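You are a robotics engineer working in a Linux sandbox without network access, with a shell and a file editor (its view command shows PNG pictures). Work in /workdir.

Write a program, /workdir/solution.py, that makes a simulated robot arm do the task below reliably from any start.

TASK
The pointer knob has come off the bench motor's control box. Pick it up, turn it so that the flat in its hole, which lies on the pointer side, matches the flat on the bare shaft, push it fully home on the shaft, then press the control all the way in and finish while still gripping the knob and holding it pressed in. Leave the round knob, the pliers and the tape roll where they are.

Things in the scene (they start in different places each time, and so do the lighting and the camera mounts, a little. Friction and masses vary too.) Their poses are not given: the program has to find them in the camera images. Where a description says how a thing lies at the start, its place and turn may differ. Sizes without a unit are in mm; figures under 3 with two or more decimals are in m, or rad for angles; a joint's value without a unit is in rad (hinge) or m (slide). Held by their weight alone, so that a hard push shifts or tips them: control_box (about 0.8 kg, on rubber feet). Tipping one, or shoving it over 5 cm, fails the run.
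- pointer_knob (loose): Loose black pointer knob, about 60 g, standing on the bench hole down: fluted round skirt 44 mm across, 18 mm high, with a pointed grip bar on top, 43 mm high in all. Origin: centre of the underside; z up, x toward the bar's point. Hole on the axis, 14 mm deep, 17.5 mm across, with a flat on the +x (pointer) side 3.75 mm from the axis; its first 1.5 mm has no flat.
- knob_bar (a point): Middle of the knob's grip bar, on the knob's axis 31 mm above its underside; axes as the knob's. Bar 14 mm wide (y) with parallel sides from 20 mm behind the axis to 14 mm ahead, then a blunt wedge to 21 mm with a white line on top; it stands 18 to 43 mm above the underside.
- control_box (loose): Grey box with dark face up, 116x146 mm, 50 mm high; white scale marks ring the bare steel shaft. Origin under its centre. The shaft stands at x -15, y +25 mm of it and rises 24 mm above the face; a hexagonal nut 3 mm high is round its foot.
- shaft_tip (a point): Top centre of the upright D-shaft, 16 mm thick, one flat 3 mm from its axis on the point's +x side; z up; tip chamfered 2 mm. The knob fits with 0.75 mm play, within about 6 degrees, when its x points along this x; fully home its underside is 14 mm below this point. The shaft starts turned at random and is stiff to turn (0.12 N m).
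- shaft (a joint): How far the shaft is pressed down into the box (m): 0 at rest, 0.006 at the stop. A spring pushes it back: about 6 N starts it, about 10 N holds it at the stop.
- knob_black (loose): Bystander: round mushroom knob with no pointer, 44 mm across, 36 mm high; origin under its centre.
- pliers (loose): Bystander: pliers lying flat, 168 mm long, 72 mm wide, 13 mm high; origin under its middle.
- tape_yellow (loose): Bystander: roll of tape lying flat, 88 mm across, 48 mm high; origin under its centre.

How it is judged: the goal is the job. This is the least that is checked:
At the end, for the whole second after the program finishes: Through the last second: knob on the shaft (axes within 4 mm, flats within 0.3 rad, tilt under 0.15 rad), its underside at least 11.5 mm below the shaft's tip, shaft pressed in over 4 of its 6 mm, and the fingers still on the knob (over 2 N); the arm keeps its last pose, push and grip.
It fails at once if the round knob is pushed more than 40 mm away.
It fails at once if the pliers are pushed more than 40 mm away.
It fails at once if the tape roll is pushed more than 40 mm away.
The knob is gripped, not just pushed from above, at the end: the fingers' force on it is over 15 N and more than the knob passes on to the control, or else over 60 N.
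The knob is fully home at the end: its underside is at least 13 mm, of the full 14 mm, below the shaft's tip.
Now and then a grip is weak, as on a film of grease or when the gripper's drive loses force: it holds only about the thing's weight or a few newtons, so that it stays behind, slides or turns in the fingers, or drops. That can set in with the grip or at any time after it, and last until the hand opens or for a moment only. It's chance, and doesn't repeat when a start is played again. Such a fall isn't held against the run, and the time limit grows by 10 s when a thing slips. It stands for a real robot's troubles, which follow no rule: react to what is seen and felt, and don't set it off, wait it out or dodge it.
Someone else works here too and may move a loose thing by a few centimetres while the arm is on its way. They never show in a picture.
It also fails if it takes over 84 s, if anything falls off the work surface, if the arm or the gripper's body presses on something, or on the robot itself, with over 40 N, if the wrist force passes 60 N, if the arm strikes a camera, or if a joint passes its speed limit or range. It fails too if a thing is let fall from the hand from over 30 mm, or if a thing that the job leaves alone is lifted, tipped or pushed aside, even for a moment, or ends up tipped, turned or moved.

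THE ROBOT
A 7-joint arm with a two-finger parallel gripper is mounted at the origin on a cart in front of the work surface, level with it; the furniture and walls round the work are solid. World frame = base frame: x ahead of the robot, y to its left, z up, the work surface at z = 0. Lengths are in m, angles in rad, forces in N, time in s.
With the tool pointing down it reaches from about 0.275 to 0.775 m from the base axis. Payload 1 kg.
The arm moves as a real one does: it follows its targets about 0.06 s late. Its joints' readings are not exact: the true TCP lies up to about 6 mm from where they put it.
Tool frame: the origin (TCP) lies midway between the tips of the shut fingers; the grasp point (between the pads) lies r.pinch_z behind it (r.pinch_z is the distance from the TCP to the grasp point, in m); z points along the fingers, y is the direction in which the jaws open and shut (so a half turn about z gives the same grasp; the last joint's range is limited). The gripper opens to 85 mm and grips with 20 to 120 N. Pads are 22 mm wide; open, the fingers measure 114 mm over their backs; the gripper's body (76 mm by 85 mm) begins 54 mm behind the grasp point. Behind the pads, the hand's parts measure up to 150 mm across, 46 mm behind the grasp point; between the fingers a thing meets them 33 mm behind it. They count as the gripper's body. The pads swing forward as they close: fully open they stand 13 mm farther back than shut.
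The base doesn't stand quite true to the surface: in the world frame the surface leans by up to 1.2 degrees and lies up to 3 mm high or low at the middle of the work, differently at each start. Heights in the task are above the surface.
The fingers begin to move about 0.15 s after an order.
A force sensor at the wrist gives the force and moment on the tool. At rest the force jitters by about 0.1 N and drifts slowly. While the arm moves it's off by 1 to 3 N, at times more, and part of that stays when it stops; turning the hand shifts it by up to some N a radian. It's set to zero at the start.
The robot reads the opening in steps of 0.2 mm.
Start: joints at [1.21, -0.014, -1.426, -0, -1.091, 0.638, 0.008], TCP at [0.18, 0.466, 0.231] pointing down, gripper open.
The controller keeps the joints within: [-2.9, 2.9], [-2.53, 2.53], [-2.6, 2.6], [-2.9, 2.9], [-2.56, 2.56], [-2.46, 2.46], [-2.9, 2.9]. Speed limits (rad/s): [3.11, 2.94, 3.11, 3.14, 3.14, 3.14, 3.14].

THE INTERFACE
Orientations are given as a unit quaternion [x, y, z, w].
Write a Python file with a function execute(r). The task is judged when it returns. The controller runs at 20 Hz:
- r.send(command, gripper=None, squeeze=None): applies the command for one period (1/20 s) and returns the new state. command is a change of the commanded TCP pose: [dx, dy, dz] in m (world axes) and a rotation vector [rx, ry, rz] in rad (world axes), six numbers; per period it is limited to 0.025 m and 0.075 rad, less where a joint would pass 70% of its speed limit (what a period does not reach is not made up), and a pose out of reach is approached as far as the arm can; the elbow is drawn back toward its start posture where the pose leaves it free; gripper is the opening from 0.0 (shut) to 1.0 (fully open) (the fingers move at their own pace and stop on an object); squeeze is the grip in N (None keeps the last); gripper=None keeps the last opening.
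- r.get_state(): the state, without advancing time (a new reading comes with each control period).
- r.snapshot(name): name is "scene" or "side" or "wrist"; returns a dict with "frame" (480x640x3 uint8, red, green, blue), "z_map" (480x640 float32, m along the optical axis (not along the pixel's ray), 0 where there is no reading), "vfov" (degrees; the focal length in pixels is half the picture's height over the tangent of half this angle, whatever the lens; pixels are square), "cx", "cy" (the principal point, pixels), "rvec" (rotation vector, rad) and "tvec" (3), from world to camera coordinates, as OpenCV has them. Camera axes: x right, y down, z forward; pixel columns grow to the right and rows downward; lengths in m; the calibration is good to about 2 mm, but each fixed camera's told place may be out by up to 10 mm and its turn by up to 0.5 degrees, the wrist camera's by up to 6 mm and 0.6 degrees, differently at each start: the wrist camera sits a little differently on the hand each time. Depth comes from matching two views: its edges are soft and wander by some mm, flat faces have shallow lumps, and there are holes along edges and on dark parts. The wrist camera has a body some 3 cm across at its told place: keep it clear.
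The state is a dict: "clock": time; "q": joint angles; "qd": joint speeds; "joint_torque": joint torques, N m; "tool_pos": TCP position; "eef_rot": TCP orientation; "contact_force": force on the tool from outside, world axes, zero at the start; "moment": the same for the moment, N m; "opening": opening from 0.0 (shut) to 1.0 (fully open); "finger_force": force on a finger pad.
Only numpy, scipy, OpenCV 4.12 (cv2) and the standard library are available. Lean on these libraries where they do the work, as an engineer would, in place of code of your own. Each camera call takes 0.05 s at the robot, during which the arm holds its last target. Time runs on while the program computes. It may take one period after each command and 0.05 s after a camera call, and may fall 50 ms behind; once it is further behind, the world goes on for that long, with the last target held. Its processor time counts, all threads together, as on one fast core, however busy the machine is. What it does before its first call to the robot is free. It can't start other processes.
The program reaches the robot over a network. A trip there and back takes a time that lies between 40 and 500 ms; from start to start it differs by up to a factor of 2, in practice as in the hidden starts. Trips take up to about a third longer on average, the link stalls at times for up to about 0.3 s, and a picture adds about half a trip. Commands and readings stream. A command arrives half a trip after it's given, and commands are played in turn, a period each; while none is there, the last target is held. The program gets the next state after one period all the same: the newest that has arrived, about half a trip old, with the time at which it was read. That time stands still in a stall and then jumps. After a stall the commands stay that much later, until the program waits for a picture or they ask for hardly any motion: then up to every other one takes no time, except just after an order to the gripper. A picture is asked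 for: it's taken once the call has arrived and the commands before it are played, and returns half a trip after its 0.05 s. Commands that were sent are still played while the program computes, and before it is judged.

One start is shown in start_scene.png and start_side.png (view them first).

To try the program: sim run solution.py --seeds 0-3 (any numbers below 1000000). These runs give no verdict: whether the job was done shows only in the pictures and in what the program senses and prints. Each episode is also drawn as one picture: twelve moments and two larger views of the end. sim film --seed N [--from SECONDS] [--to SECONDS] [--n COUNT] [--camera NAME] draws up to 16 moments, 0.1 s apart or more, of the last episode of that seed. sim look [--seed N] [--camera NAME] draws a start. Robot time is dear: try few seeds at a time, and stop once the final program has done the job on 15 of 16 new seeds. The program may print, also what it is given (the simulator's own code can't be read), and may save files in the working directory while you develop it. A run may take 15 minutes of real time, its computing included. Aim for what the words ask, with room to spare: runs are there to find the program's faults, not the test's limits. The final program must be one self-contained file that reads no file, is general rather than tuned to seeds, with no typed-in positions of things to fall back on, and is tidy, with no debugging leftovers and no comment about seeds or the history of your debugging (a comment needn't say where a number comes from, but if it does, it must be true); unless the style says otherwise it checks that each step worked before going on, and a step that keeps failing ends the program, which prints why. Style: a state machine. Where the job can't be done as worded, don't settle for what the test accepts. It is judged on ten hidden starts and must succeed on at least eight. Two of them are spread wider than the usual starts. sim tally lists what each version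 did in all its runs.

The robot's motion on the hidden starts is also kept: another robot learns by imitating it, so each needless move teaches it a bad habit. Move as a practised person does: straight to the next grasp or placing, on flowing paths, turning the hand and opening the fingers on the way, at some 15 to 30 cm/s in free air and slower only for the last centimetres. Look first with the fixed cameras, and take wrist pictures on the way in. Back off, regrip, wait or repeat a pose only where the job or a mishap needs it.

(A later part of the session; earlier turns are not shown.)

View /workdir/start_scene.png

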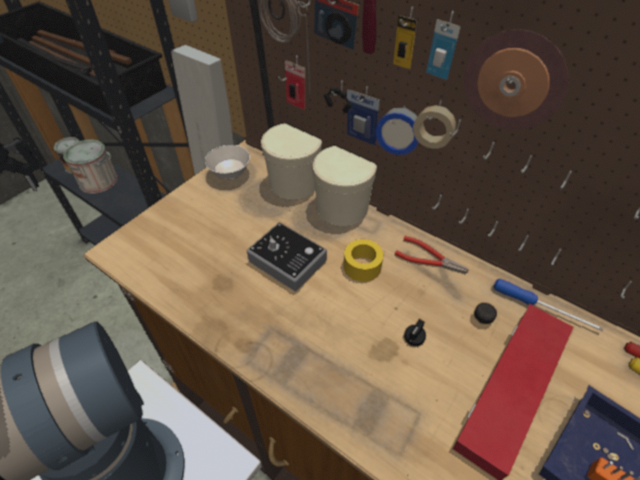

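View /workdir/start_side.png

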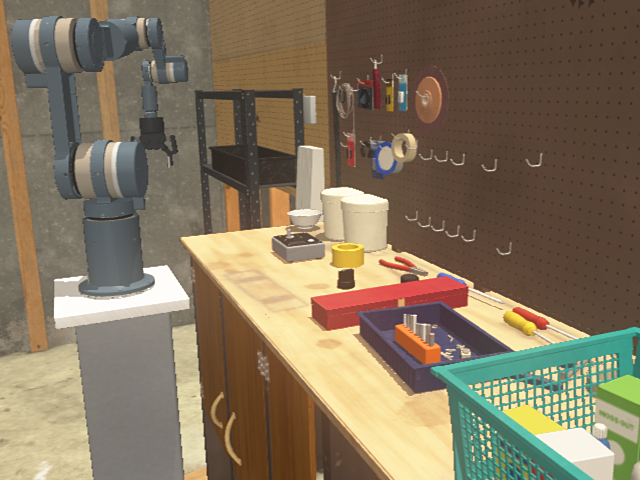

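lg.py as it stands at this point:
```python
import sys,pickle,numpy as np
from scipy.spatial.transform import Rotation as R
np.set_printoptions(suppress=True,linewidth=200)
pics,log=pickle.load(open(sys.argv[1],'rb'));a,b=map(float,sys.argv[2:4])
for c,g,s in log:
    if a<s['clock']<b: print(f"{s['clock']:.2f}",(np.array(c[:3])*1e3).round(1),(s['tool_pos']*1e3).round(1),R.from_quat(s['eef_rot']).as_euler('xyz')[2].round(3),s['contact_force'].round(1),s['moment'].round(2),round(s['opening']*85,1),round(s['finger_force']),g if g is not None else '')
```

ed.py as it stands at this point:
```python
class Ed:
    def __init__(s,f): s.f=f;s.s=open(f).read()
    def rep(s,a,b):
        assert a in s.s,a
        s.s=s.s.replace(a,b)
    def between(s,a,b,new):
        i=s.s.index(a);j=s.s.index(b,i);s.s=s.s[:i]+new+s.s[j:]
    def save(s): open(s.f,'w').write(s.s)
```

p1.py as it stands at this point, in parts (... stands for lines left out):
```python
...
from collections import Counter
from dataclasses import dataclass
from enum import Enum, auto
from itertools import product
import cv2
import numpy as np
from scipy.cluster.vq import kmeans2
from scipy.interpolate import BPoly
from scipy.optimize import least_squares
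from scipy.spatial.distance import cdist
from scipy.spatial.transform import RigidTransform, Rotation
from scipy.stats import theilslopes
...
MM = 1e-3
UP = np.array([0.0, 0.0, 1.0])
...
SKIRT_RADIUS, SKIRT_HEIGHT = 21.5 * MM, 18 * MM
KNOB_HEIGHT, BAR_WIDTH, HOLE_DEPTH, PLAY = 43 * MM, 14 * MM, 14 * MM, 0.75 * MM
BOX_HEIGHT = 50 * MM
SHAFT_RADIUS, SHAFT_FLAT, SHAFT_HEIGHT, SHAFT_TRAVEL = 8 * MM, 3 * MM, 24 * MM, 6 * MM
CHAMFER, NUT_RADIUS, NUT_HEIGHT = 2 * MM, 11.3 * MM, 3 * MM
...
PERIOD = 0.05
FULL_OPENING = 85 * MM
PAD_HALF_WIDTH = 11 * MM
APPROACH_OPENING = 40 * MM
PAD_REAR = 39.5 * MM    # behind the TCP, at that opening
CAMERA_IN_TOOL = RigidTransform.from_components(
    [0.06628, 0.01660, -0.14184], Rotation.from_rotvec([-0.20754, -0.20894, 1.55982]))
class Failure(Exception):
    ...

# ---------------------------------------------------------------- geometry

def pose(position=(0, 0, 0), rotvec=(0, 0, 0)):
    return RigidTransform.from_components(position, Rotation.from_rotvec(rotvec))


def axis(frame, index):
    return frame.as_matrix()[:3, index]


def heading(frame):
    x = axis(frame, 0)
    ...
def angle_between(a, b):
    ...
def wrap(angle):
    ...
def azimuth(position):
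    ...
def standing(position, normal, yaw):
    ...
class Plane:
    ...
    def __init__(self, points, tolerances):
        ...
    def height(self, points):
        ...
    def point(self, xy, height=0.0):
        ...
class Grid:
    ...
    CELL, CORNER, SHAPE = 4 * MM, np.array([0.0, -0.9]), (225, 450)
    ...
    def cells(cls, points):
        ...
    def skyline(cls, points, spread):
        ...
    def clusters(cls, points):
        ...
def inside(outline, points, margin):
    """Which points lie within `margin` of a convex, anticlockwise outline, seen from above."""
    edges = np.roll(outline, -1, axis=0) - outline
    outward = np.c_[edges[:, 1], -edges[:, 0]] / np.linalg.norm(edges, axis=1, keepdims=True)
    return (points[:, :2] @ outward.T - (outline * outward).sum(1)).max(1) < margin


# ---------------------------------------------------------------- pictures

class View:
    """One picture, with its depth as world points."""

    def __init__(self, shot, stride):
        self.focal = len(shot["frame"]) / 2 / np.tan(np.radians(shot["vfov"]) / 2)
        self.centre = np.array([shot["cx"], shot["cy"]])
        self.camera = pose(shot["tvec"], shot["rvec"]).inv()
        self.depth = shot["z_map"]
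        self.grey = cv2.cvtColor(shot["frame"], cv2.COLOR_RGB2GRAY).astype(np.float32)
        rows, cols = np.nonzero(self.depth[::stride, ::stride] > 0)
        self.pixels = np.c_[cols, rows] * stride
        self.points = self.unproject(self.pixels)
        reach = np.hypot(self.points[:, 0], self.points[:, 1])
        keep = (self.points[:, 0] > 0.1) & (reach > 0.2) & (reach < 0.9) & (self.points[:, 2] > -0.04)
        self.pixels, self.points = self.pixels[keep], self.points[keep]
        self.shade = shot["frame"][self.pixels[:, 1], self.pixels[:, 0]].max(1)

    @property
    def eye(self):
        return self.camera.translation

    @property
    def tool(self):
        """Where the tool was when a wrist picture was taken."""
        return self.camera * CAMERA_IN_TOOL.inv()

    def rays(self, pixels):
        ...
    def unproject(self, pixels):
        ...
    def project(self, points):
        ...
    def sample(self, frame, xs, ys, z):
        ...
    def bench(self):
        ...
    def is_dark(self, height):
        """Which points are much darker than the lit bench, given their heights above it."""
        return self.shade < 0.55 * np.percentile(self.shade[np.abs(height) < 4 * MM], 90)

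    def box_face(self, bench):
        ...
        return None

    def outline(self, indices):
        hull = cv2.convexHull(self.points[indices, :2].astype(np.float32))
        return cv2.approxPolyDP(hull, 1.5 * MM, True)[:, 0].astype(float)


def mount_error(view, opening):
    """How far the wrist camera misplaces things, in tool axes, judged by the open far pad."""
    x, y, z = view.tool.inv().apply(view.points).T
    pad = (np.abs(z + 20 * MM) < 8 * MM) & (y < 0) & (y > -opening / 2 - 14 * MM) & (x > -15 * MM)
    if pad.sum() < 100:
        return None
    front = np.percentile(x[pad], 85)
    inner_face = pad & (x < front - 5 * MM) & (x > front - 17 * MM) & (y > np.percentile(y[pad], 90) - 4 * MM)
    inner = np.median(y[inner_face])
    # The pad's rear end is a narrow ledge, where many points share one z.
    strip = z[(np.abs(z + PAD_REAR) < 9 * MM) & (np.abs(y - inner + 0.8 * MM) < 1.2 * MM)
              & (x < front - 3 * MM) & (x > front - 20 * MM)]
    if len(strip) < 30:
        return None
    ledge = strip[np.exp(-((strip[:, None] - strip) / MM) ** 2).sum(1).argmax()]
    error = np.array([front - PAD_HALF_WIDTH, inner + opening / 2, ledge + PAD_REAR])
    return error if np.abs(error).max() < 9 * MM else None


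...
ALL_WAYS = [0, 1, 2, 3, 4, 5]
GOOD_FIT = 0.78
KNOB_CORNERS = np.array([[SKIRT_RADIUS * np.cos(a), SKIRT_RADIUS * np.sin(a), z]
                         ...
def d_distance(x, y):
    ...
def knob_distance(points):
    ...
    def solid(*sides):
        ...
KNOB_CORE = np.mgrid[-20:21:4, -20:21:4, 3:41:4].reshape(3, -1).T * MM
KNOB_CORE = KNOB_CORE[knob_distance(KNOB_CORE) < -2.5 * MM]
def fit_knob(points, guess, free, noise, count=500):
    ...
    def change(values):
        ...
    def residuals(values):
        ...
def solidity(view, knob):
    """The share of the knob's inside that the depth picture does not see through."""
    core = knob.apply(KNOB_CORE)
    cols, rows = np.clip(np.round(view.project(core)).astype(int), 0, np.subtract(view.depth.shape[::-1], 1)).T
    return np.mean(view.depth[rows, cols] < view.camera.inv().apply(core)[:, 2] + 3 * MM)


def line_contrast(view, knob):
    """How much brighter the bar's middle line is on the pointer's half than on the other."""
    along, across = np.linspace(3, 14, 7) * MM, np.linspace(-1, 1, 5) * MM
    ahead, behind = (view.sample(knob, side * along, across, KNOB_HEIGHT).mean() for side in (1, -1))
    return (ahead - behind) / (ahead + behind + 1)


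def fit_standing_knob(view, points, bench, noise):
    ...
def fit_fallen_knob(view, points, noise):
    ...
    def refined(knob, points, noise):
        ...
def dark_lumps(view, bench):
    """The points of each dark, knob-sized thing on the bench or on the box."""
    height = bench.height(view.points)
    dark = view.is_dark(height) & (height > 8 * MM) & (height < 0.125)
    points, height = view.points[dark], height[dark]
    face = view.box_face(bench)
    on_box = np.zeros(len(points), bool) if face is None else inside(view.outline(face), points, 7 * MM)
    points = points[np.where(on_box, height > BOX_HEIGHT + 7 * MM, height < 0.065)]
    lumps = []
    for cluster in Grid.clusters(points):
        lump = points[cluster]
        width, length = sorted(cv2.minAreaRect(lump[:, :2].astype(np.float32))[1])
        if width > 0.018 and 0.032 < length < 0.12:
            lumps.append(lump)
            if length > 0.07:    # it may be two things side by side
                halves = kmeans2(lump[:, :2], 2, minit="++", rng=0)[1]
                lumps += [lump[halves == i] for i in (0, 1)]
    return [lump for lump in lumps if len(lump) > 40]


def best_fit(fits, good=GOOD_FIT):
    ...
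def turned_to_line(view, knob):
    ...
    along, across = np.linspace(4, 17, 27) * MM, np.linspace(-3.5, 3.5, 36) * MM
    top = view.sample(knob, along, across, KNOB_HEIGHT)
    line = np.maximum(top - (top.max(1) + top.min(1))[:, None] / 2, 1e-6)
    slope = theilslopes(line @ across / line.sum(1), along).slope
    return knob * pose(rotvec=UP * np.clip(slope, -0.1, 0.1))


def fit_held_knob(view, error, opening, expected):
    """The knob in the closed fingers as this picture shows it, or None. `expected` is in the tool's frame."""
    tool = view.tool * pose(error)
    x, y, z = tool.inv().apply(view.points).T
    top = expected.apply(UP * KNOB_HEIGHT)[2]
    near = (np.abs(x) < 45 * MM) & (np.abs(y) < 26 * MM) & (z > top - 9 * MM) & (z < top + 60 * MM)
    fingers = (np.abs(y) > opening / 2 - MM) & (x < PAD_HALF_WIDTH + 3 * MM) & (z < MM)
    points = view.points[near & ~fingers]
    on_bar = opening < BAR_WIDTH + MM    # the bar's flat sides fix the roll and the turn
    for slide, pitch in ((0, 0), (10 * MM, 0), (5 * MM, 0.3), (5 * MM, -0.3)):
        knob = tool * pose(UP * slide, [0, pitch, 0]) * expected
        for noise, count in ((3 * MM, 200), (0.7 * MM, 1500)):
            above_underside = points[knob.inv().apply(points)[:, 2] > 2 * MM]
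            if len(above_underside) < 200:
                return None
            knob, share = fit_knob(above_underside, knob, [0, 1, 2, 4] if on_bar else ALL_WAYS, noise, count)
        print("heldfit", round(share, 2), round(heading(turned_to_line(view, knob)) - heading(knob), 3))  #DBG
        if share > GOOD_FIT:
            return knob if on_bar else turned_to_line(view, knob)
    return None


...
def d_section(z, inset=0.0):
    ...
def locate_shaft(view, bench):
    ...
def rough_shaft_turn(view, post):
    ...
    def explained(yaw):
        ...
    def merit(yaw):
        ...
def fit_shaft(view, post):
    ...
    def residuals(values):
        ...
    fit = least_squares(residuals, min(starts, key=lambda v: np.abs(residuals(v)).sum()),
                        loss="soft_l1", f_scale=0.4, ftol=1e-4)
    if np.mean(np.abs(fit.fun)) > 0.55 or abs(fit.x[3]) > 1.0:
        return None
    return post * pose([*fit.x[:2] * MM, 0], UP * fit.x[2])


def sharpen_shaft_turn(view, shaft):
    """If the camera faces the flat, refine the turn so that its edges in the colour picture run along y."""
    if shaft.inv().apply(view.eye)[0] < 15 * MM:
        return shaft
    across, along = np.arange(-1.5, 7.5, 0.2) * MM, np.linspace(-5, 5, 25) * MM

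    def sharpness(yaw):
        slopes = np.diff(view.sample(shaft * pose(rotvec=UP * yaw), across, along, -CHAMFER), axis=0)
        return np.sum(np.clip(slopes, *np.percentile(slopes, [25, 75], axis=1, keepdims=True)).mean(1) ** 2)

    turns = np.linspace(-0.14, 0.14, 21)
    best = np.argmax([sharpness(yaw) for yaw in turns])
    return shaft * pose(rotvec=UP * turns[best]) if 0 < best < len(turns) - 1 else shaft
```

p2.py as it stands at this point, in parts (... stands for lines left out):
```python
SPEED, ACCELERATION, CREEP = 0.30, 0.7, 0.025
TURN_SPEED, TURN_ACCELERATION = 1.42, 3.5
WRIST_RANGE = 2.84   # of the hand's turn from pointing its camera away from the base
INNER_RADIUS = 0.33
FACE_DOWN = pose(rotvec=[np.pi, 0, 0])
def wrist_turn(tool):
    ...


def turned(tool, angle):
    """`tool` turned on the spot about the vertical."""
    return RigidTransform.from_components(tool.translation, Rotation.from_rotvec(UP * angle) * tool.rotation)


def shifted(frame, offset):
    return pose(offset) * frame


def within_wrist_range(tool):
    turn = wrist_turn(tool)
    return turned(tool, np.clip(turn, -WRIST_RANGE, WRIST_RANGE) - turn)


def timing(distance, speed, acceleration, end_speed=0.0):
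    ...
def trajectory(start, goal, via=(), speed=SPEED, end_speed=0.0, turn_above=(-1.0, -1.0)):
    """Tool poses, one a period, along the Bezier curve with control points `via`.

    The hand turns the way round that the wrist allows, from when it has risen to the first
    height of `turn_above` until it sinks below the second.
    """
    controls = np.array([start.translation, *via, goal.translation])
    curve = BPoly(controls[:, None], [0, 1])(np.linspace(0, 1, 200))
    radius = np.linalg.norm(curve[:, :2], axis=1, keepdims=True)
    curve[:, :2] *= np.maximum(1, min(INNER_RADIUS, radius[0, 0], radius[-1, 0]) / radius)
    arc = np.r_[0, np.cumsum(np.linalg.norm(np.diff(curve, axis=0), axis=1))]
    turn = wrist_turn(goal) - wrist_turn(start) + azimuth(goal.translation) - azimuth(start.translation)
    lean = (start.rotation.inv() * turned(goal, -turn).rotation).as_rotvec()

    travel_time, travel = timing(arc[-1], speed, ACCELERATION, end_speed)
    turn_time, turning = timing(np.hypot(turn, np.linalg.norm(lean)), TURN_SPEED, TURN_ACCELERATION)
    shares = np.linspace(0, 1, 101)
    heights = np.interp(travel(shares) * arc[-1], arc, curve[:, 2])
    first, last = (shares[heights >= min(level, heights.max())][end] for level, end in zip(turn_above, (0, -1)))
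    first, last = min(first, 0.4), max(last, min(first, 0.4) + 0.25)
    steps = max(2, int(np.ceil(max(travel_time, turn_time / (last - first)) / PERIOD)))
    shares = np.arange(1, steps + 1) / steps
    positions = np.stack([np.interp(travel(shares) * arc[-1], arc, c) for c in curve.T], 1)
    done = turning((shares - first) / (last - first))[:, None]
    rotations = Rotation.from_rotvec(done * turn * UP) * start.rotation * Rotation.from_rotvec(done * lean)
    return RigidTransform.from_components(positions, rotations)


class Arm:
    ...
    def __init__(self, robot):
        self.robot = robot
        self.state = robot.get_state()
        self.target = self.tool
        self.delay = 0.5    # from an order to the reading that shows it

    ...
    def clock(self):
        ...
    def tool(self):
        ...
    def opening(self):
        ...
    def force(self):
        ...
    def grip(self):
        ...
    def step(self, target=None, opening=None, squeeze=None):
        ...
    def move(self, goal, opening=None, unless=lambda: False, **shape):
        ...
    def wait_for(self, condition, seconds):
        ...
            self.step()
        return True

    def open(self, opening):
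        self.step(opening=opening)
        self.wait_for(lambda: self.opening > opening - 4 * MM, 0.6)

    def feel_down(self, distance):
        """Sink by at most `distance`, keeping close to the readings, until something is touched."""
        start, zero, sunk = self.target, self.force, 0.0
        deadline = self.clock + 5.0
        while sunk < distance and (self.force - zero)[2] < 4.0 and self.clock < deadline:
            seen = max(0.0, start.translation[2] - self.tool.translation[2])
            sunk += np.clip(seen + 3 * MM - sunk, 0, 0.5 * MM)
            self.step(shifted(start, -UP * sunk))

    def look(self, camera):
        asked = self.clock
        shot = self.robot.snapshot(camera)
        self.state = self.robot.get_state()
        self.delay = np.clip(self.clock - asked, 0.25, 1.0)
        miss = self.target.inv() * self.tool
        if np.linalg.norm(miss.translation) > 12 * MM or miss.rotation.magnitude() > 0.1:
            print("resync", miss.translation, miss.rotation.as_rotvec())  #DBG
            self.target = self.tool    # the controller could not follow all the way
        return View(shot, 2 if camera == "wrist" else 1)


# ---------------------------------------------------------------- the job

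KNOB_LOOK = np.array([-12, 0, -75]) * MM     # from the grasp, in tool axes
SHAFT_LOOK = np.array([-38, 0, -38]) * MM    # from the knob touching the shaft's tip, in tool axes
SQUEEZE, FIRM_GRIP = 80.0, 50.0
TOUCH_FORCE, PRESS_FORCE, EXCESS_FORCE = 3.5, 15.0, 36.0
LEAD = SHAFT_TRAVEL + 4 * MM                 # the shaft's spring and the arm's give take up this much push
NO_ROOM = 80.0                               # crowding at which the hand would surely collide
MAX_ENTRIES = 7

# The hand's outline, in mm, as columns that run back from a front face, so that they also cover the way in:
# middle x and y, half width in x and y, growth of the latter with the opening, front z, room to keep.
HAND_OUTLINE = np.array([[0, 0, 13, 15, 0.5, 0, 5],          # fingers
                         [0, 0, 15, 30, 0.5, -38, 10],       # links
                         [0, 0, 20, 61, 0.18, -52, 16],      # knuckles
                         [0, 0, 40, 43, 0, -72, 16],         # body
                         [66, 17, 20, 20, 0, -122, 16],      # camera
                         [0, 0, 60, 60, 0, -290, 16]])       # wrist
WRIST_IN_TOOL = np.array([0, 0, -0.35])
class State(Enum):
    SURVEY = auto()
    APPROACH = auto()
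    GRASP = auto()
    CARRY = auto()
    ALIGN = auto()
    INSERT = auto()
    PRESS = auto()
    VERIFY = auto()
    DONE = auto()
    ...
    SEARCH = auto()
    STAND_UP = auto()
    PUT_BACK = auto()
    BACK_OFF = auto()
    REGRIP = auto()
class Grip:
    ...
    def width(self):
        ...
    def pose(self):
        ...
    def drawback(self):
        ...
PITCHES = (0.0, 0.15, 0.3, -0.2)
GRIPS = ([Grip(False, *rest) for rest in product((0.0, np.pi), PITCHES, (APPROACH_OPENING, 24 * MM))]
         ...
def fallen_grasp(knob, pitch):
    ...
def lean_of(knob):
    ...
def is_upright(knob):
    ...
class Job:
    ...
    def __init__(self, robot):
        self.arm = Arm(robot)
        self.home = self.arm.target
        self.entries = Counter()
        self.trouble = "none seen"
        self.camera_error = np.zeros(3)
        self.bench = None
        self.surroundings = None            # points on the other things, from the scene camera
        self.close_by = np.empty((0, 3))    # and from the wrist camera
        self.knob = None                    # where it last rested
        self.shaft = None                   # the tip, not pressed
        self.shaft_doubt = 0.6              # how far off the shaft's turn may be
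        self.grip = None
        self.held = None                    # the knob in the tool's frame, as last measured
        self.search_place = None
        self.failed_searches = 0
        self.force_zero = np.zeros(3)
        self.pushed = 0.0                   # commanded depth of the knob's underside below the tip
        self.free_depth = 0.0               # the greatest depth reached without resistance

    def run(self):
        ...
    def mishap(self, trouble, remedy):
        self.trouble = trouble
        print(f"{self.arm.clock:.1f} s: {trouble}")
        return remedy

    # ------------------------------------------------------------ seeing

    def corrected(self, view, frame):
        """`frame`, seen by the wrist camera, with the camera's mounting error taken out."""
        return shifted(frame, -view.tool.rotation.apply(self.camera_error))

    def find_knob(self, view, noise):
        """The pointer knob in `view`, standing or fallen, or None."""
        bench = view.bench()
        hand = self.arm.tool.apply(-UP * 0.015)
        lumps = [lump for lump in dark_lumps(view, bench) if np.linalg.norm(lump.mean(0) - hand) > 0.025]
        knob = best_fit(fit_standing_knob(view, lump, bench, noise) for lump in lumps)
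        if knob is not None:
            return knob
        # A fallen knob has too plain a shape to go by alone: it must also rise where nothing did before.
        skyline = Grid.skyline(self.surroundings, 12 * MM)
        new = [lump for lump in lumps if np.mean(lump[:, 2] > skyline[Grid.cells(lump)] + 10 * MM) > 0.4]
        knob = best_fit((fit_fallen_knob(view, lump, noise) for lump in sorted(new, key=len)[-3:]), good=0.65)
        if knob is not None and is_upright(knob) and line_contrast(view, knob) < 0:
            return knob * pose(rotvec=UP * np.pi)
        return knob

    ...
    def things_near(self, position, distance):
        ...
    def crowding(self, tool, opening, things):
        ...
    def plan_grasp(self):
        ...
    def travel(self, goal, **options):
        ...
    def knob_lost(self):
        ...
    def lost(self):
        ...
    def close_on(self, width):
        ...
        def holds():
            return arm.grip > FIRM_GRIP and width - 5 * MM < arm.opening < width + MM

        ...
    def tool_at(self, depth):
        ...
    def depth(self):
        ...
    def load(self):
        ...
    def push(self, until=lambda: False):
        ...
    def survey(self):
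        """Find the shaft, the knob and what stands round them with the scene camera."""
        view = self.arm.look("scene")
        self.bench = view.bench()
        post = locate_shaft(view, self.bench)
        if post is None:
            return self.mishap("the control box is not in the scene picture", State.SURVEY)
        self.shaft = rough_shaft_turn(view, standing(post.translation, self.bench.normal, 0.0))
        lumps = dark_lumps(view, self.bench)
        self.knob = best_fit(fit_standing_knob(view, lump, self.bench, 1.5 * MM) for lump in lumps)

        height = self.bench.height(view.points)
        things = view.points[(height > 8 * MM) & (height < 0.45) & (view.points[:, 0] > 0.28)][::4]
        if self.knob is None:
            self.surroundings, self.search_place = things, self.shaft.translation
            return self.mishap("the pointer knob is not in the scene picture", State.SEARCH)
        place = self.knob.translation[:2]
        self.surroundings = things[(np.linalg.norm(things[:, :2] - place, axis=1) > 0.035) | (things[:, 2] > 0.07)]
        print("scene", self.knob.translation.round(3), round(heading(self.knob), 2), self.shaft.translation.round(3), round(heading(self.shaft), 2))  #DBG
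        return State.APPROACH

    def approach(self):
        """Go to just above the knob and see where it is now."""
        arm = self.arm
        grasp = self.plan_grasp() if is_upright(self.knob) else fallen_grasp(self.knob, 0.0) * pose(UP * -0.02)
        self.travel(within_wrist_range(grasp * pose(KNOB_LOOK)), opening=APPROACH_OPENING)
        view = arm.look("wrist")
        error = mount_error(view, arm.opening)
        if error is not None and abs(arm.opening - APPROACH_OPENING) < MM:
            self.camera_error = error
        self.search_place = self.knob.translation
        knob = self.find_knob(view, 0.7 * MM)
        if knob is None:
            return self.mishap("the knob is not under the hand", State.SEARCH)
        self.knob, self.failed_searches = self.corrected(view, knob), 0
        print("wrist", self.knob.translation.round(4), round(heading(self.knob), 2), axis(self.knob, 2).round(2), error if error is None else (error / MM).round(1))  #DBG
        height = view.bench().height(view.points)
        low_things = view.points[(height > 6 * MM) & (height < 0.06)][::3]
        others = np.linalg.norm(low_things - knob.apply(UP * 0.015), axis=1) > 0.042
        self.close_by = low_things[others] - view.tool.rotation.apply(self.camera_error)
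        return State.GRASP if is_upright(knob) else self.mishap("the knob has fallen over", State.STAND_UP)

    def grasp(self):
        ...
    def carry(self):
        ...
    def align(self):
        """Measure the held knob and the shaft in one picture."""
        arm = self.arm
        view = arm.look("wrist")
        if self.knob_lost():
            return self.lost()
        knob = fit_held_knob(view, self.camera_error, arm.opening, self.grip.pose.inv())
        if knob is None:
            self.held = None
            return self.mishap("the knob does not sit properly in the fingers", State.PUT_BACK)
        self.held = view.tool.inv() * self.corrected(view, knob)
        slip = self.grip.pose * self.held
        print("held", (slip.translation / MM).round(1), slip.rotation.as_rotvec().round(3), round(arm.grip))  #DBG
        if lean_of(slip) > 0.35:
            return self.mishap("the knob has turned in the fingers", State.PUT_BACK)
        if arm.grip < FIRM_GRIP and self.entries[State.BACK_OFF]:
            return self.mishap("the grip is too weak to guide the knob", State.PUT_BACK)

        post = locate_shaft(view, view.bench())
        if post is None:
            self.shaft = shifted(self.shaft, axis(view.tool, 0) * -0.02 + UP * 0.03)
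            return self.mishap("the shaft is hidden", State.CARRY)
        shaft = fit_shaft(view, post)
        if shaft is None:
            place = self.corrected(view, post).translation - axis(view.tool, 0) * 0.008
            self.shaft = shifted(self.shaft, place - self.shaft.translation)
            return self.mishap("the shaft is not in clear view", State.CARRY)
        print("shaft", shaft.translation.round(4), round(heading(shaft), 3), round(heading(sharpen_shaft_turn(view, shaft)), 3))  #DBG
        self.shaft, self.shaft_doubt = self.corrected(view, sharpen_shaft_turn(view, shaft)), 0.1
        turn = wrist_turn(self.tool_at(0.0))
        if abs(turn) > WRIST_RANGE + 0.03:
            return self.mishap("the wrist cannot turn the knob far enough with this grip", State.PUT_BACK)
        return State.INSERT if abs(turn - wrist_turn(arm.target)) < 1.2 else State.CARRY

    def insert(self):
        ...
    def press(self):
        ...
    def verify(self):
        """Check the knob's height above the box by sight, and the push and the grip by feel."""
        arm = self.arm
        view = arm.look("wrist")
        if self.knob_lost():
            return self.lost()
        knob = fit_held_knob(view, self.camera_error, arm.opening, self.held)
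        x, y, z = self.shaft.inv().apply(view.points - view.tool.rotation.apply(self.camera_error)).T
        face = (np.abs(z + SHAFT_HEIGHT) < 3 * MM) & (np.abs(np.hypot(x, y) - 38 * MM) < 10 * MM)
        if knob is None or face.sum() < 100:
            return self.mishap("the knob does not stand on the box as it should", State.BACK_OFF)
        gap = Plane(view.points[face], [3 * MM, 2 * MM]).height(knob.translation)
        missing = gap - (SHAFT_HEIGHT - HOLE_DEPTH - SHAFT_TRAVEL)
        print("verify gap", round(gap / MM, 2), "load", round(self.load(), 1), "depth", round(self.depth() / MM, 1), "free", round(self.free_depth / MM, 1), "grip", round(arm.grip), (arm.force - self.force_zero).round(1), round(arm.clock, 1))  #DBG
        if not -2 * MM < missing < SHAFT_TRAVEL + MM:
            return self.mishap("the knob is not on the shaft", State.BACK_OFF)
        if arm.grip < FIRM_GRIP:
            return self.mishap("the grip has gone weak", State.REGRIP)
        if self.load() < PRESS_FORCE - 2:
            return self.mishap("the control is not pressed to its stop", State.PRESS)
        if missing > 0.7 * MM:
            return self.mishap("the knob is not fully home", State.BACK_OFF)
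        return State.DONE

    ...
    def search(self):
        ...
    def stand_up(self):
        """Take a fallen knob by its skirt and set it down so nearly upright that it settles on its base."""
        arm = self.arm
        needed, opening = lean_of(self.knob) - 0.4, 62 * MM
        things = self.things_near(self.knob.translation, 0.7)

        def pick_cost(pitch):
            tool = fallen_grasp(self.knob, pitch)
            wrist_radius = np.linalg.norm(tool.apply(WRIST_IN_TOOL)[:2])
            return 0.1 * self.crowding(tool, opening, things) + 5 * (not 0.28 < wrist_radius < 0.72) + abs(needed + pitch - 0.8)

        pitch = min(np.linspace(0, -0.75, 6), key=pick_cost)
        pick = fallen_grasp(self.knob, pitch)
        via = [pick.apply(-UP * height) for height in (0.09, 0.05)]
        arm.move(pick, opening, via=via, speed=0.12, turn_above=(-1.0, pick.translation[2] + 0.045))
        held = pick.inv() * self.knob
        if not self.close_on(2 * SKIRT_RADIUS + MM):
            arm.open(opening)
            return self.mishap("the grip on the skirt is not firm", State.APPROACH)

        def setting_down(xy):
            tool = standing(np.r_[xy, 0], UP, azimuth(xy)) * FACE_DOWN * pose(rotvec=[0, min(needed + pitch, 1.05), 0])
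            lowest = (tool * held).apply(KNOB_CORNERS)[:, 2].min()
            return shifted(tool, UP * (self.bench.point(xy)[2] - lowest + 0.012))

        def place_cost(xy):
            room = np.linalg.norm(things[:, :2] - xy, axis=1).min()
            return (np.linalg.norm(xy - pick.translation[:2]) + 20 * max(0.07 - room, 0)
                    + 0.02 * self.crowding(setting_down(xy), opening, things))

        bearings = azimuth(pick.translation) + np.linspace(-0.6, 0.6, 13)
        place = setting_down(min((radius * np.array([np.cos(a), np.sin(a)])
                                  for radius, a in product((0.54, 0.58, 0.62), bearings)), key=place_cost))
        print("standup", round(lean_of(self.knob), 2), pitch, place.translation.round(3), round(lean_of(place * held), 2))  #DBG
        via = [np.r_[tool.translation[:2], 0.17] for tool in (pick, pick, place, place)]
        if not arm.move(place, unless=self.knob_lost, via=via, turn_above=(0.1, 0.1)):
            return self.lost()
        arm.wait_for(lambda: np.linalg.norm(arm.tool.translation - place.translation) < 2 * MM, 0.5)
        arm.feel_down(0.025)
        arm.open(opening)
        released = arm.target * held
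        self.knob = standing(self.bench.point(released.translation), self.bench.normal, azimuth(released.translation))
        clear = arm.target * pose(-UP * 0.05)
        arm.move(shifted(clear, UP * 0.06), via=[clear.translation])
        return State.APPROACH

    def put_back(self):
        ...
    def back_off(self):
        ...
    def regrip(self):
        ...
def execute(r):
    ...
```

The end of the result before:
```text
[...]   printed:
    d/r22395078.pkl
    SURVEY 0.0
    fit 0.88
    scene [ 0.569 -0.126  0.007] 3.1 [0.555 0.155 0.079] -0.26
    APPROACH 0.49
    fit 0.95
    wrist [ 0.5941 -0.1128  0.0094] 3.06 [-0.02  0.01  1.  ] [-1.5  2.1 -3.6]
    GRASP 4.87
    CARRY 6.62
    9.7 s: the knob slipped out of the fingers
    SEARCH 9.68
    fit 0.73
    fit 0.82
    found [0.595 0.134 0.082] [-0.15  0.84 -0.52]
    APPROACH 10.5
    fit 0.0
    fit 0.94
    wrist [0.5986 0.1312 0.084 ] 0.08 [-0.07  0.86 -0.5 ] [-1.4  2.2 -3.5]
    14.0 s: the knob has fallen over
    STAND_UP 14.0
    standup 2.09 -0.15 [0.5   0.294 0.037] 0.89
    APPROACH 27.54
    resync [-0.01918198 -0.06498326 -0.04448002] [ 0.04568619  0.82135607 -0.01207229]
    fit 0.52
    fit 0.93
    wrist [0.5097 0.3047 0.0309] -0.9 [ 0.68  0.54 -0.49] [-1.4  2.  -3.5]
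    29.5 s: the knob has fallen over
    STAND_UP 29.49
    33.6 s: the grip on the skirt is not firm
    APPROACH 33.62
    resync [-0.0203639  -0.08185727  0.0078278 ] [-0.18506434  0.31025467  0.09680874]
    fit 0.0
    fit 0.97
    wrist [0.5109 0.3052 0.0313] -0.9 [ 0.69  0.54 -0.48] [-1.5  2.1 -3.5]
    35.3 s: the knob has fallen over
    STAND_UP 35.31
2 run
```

```bash
cd /workdir; sim film --seed 22 --from 14.5 --to 19 --n 9 --camera side;sim film --seed 23 --from 15 --to 37.2 --n 16 --camera side; python3 lg.py d/r22395122.pkl 15.5 18 | awk 'NR%2'
```

View /workdir/pics/part_5_23.png

```text
picture: /workdir/pics/part_4_22.png
picture: /workdir/pics/part_5_23.png
15.54 [0. 0. 0.] [575.9  28.   42.4] 0.767 [-0.6  0.1  0.3] [ 0.01 -0.    0.01] 62.1 0 
15.66 [0. 0. 0.] [576.   28.1  29. ] 0.767 [-0.2  0.1 -0.1] [0.   0.   0.02] 62.1 0 
15.76 [0. 0. 0.] [575.2  28.1  19.1] 0.767 [-0.2  0.  -0.1] [0.   0.   0.01] 62.1 0 
15.85 [0. 0. 0.] [574.4  28.   15.7] 0.767 [-0.4 -0.  -0.4] [0.   0.02 0.01] 62.1 0 
15.96 [0. 0. 0.] [574.6  28.   15.8] 0.767 [-0.4 -0.1  0.1] [0.   0.01 0.02] 62.1 0 
16.05 [0. 0. 0.] [574.6  28.   15.8] 0.767 [-0.2 -0.   0.1] [0.   0.   0.02] 54.9 0 
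16.15 [0. 0. 0.] [574.7  28.   15.9] 0.767 [-2.7 -1.  10.4] [-0.21  0.34  0.02] 40.5 33 
16.23 [0. 0. 0.] [575.   28.1  16. ] 0.767 [-0.2 -0.5 13.5] [-0.05 -0.07  0.03] 38.7 79 
16.35 [0. 0. 0.] [575.1  28.1  16. ] 0.767 [-0.4 -0.3 13.5] [-0.05 -0.05  0.03] 38.7 79 
16.44 [0. 0. 0.] [575.1  28.1  16. ] 0.767 [-0.4 -0.4 13.5] [-0.03 -0.03  0.03] 38.7 79 
16.54 [0. 0. 0.] [575.1  28.1  16. ] 0.767 [-0.5 -0.3 13.6] [-0.04 -0.01  0.04] 38.7 79 
16.61 [0. 0. 0.] [575.1  28.1  16. ] 0.767 [-0.7 -0.3 13.6] [-0.03  0.    0.03] 38.7 79 
16.74 [0. 0. 0.] [575.1  28.1  16. ] 0.767 [-0.7 -0.3 13.7] [-0.03  0.04  0.03] 38.7 79 
16.84 [0. 0. 0.] [575.1  28.1  16. ] 0.767 [-1.  -0.2 13.8] [-0.03  0.06  0.03] 38.7 79 
16.95 [0. 0. 0.] [575.1  28.1  16. ] 0.767 [-1.  -0.2 13.8] [-0.02  0.08  0.03] 38.7 79 
17.02 [0. 0. 0.] [575.1  28.1  16. ] 0.767 [-1.  -0.3 13.8] [-0.03  0.09  0.03] 38.7 79 
17.12 [0. 0. 0.] [575.1  28.1  16. ] 0.767 [-1.1 -0.2 13.9] [-0.02  0.1   0.03] 38.7 79 
17.27 [0. 0. 0.] [575.1  28.1  16. ] 0.767 [-1.2 -0.2 14. ] [-0.02  0.12  0.03] 38.7 79 
17.35 [0. 0. 0.] [575.1  28.1  16. ] 0.767 [-1.2 -0.3 13.9] [-0.02  0.12  0.03] 38.7 79 
17.45 [0. 0. 0.] [575.1  28.1  16. ] 0.767 [-1.4 -0.2 13.9] [-0.02  0.14  0.03] 38.7 79 
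17.54 [0. 0. 0.] [575.2  28.1  15.9] 0.767 [-0.1 -0.2  0.8] [-0.   -0.02  0.01] 45.9 0 
17.65 [0. 0. 0.] [575.3  28.1  15.8] 0.767 [-0.  -0.   0.3] [-0.01 -0.01  0.02] 61.2 0 
17.75 [-0.  -0.   1.2] [575.2  28.1  15.8] 0.767 [-0.3 -0.1 -0. ] [0.   0.01 0.01] 62.1 0 
17.84 [-0.  -0.   5.1] [575.2  28.1  15.8] 0.767 [-0.4 -0.1  0.2] [ 0.   -0.01  0.01] 62.1 0 
17.97 [-0.  -0.   9.6] [574.7  28.   15.8] 0.767 [-0.5  0.1  0. ] [0.   0.01 0.02] 62.1 0
```

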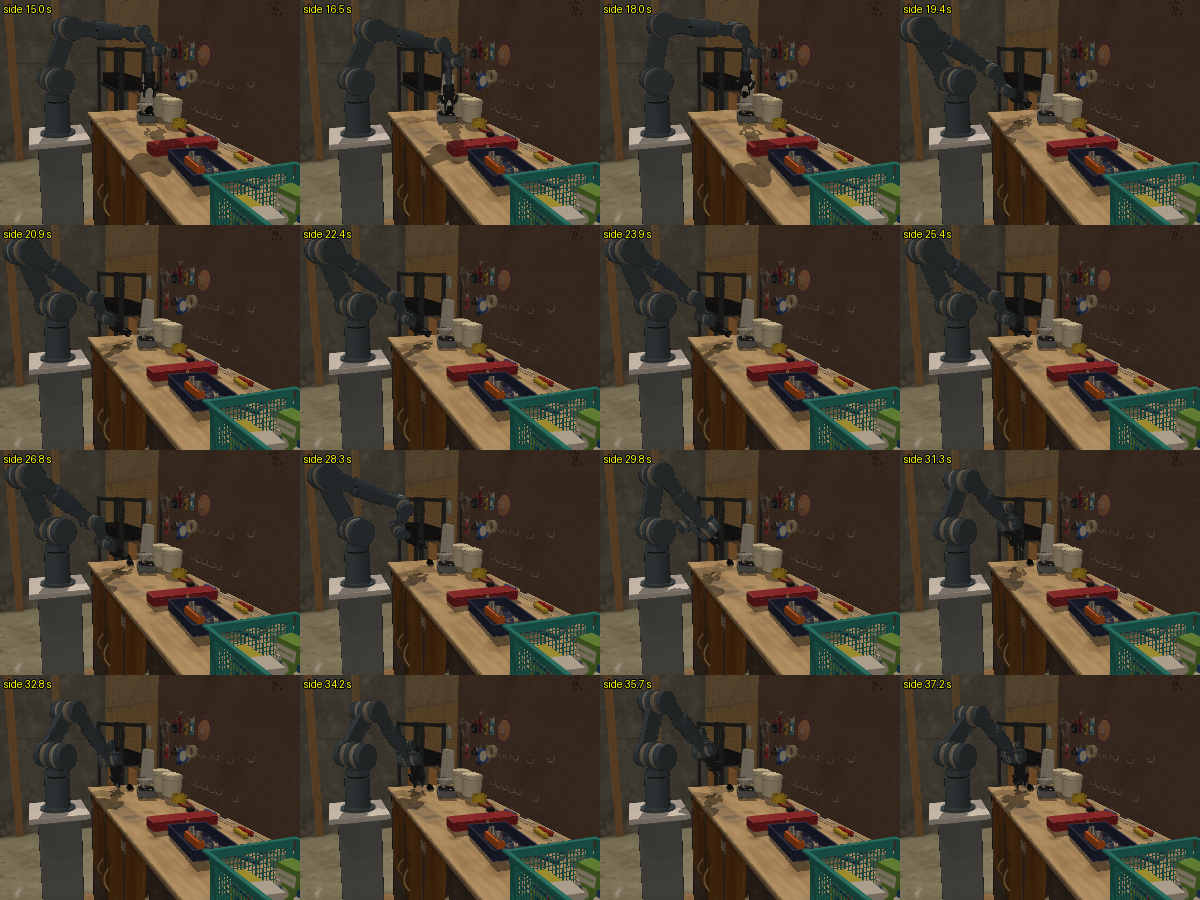

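```bash
cd /workdir; python3 - <<'E'
from ed import Ed
e=Ed('p1.py')
e.rep("0.55 * np.percentile","0.62 * np.percentile")
e.between("    @property\n    def tool(self)","    def rays",'''    def correct(self, mount_error):
        """Take the wrist camera's mounting error, in tool axes, out of the picture."""
        offset = -self.tool.rotation.apply(mount_error)
        self.camera = shifted(self.camera, offset)
        self.points = self.points + offset

''')
e.rep("        self.depth = shot","        self.tool = self.camera * CAMERA_IN_TOOL.inv()    # meaningful for the wrist camera only\n        self.depth = shot")
e.rep("def axis(frame",'''def shifted(frame, offset):
    return pose(offset) * frame


def axis(frame''')
e.between("    cols, rows = np.clip(np.round(view.project(core))","def line_contrast",'''    pixels = view.project(core).astype(np.float32)[None]
    seen = cv2.remap(view.depth, pixels, None, cv2.INTER_NEAREST, borderValue=np.inf)[0]
    return np.mean(seen < view.camera.inv().apply(core)[:, 2] + 3 * MM)


''')
e.rep("that the depth picture does not see through","that is in the picture and is not seen through")
e.rep("def fit_held_knob(view, error, opening","def fit_held_knob(view, opening")
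e.rep("    tool = view.tool * pose(error)\n    x, y, z = tool.inv()","    x, y, z = view.tool.inv()")
e.rep("knob = tool * pose(UP * slide","knob = view.tool * pose(UP * slide")
e.save()
e=Ed('p2.py')
e.rep('''def shifted(frame, offset):
    return pose(offset) * frame


''','')
e.rep("np.hypot(turn, np.linalg.norm(lean))","np.hypot(turn, 1.8 * np.linalg.norm(lean))")
e.between("    def feel_down","# ---------------------------------------------------------------- the job",'''    def feel_down(self, distance):
        """Once at rest, sink by at most `distance`, keeping close to the readings, until something is touched."""
        self.wait_for(lambda: np.linalg.norm(self.tool.translation - self.target.translation) < 1.5 * MM, 0.3)
        start, top, zero, sunk = self.target, self.tool.translation[2], self.force, 0.0
        deadline = self.clock + 6.0
        while sunk < distance and (self.force - zero)[2] < 4.0 and self.clock < deadline:
            seen = max(0.0, top - self.tool.translation[2])
            sunk += np.clip(seen + 3 * MM - sunk, 0, 0.5 * MM)
            self.step(shifted(start, -UP * sunk))

    def look(self, camera):
        asked = self.clock
        shot = self.robot.snapshot(camera)
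        self.state = self.robot.get_state()
        self.delay = np.clip(self.clock - asked, 0.25, 1.0)
        miss = self.target.inv() * self.tool
        if np.linalg.norm(miss.translation) > 12 * MM or miss.rotation.magnitude() > 0.1:
            print("resync", miss.translation, miss.rotation.as_rotvec())  #DBG
            self.target = self.tool    # the controller could not follow all the way
        if camera != "wrist":
            return View(shot, stride=1)
        view = View(shot, stride=2)
        error = mount_error(view) if abs(self.opening - APPROACH_OPENING) < 0.6 * MM else None
        if error is not None:
            self.camera_error = error
        view.correct(self.camera_error)
        return view


''')
e.rep("        self.delay = 0.5 ","        self.camera_error = np.zeros(3)\n        self.delay = 0.5 ")
e.rep("        self.camera_error = np.zeros(3)\n        self.bench = None","        self.bench = None")
e.between("    def corrected","    def find_knob","")
e.between("        hand = self.arm.tool.apply","        if knob is not None and is_upright",'''        hand = self.arm.tool.apply(-UP * 0.015)
        lumps = [lump for lump in dark_lumps(view, bench) if np.linalg.norm(lump.mean(0) - hand) > 0.025]
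        if self.knob is not None:
            # The knob must rise where no other thing did at the start.
            skyline = Grid.skyline(self.surroundings, 12 * MM)
            lumps = [lump for lump in lumps if np.mean(lump[:, 2] > skyline[Grid.cells(lump)] + 10 * MM) > 0.25]
        knob = best_fit(fit_standing_knob(view, lump, bench, noise) for lump in lumps)
        if knob is not None or self.knob is None:
            return knob
        knob = best_fit((fit_fallen_knob(view, lump, noise) for lump in sorted(lumps, key=len)[-3:]), good=0.72)
''')
e.between("        error = mount_error(view, arm.opening)","        self.search_place = self.knob.tr","")
e.rep("self.knob, self.failed_searches = self.corrected(view, knob), 0","self.knob, self.bench, self.failed_searches = knob, view.bench(), 0")
e.rep("error if error is None else (error / MM).round(1)","(arm.camera_error / MM).round(1)")
e.rep("height = view.bench().height(view.points)","height = self.bench.height(view.points)")
e.rep("low_things[others] - view.tool.rotation.apply(self.camera_error)","low_things[others]")
e.rep("view, self.camera_error, arm.opening","view, arm.opening")
e.rep("self.corrected(view, knob)","knob");e.rep("self.corrected(view, post)","post");e.rep("self.corrected(view, sharpen_shaft_turn(view, shaft))","sharpen_shaft_turn(view, shaft)")
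e.rep("view.points - view.tool.rotation.apply(self.camera_error)","view.points")
e.rep("width - 5 * MM < arm.opening","0.75 * width < arm.opening")
e.between("        def setting_down","        via = [np.r_[tool.translation[:2], 0.17]",'''        # The hand leans across the arm to set it down, which the forearm's roll does best.
        def setting_down(radius, bearing, side):
            spot = self.bench.point(radius * np.array([np.cos(bearing), np.sin(bearing)]))
            tool = standing(spot, UP, bearing + side) * FACE_DOWN * pose(rotvec=[0, min(needed + pitch, 1.1), 0])
            return shifted(tool, UP * (7 * MM - self.bench.height((tool * held).apply(KNOB_CORNERS)).min()))

        def place_cost(tool):
            room = np.linalg.norm(things[:, :2] - tool.translation[:2], axis=1).min()
            return (np.linalg.norm(tool.translation - pick.translation) + 0.05 * abs(wrist_turn(tool) - wrist_turn(pick))
                    + 20 * max(0.08 - room, 0) + 0.02 * self.crowding(tool, opening, things))

        spots = product((0.42, 0.47, 0.52), azimuth(pick.translation) + np.linspace(-0.6, 0.6, 9), (-1.8, 1.8))
        place = min((setting_down(*spot) for spot in spots), key=place_cost)
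        print("standup", round(lean_of(self.knob), 2), pitch, place.translation.round(3), round(lean_of(place * held), 2), place_cost(place))  #DBG
''')
e.rep("        arm.wait_for(lambda: np.linalg.norm(arm.tool.translation - place.translation) < 2 * MM, 0.5)\n        arm.feel_down(0.025)","        arm.feel_down(0.02)\n        print('down', (arm.target.inv()*arm.tool).translation.round(4), (arm.target.inv()*arm.tool).rotation.as_rotvec().round(2), arm.state['q'].round(2))  #DBG")
e.rep("self.bench.normal, azimuth(released.translation))","self.bench.normal,\n                             heading(released))")
e.save()
e=Ed('p1.py')
e.rep("def mount_error(view, opening):","def mount_error(view):");e.rep("judged by the open far pad.","judged by the far pad at the approach opening.")
e.rep("    pad = (np.abs(z + 20 * MM) < 8 * MM) & (y < 0) & (y > -opening / 2 - 14 * MM)","    half = APPROACH_OPENING / 2\n    pad = (np.abs(z + 20 * MM) < 8 * MM) & (y < 0) & (y > -half - 14 * MM)")
e.rep("inner + opening / 2","inner + half")
e.save()
E
cat p1.py p2.py fD.py rec.py > devD.py;F='drawn|^    (heldfit|Grip)'; sim run devD.py --seeds 22,23 | grep -Ev "$F"
```

```text
seed 22: ran (38.5 s, 1.43 s of it while the program computed)
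  peaks (forces smoothed over 0.04 s; joint_speed as a share of its limit): {'wrist_N': 17.56, 'joint_speed': 0.6}
  printed:
    d/r22542649.pkl
    SURVEY 0.0
    fit 0.89
    scene [ 0.554  0.264 -0.008] 2.79 [ 0.495 -0.05   0.068] -0.26
    APPROACH 0.48
    fit 0.95
    wrist [0.5627 0.2592 0.0028] 2.76 [0.01 0.   1.  ] [-2.5  2.1  2.8]
    GRASP 3.62
    CARRY 5.15
    8.8 s: the knob slipped out of the fingers
    SEARCH 8.85
    fit 0.63
    fit 0.94
    found [0.51  0.089 0.017] [ 0.52  0.81 -0.27]
    APPROACH 9.74
    fit 0.47
    fit 0.93
    wrist [0.5204 0.0843 0.0286] -1.89 [ 0.54  0.79 -0.28] [-2.4  2.   2.7]
    12.1 s: the knob has fallen over
    STAND_UP 12.06
    standup 1.86 -0.44999999999999996 [0.463 0.237 0.027] 0.4 0.28820316021327386
    down [ 0.0031 -0.0003 -0.0022] [-0.  0.  0.] [ 1.    0.83 -1.22 -0.69 -0.94  0.9   2.41]
    APPROACH 26.57
    fit 0.95
    wrist [0.4613 0.2434 0.0034] -1.33 [0.01 0.01 1.  ] [-2.3  2.1  2.9]
    GRASP 29.06
    CARRY 30.77
    ALIGN 32.43
    held [-0.5 -0.4  0.5] [-0.     0.007 -0.   ] 80
    shaft [ 0.508  -0.0553  0.079 ] -0.354 -0.354
    INSERT 33.24
    PRESS 35.64
    VERIFY 36.21
    verify gap 3.62 load 18.1 depth 18.2 free 10.9 grip 86 [-3.9  0.9 18.1] 36.9
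    The knob is home, gripped and held pressed in.
seed 23: ran (43.48 s, 0.96 s of it while the program computed)
  peaks (forces smoothed over 0.04 s; joint_speed as a share of its limit): {'wrist_N': 20.2, 'joint_speed': 0.56}; upsets: ['pointer_knob was moved 27 mm at 3.4 s']
  printed:
    d/r22542638.pkl
    SURVEY 0.0
    fit 0.87
    scene [ 0.569 -0.126  0.007] 3.11 [0.555 0.155 0.079] -0.26
    APPROACH 0.49
    fit 0.94
    wrist [ 0.5941 -0.1126  0.0095] 3.05 [-0.02  0.01  1.  ] [-1.5  2.1 -3.4]
    GRASP 4.87
    CARRY 6.42
    9.5 s: the knob slipped out of the fingers
    SEARCH 9.48
    fit 0.67
    fit 0.83
    found [0.591 0.13  0.08 ] [ 0.27  0.86 -0.44]
    APPROACH 10.29
    fit 0.0
    fit 0.95
    wrist [0.5966 0.1264 0.0838] -0.28 [ 0.25  0.84 -0.49] [-1.5  2.1 -3.5]
    12.8 s: the knob has fallen over
    STAND_UP 12.78
    standup 2.08 -0.3 [ 0.507 -0.117  0.037] 0.68 0.3083276916874951
    down [ 0.0031  0.0001 -0.0011] [0. 0. 0.] [-0.77  0.89 -1.15  0.75 -0.95  0.98 -2.4 ]
    APPROACH 24.81
    fit 0.94
    wrist [ 0.505  -0.1384  0.0084] -0.01 [-0.    0.01  1.  ] [-1.5  2.  -3.6]
    GRASP 27.77
    CARRY 29.43
    ALIGN 31.22
    held [ 1.8 -0.2  1.1] [0.    0.007 0.   ] 12
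    shaft [0.5592 0.1516 0.0802] -0.266 -0.378
    INSERT 31.94
    PRESS 34.26
    VERIFY 35.11
    verify gap 3.74 load 18.1 depth 24.0 free 16.9 grip 13 [-2.6 -2.  18.1] 35.8
    35.8 s: the grip has gone weak
    REGRIP 35.8
    PRESS 38.46
    VERIFY 41.17
    verify gap 3.77 load 15.9 depth 24.8 free 17.0 grip 82 [-3.3 -1.  15.9] 41.9
    The knob is home, gripped and held pressed in.
2 run
```

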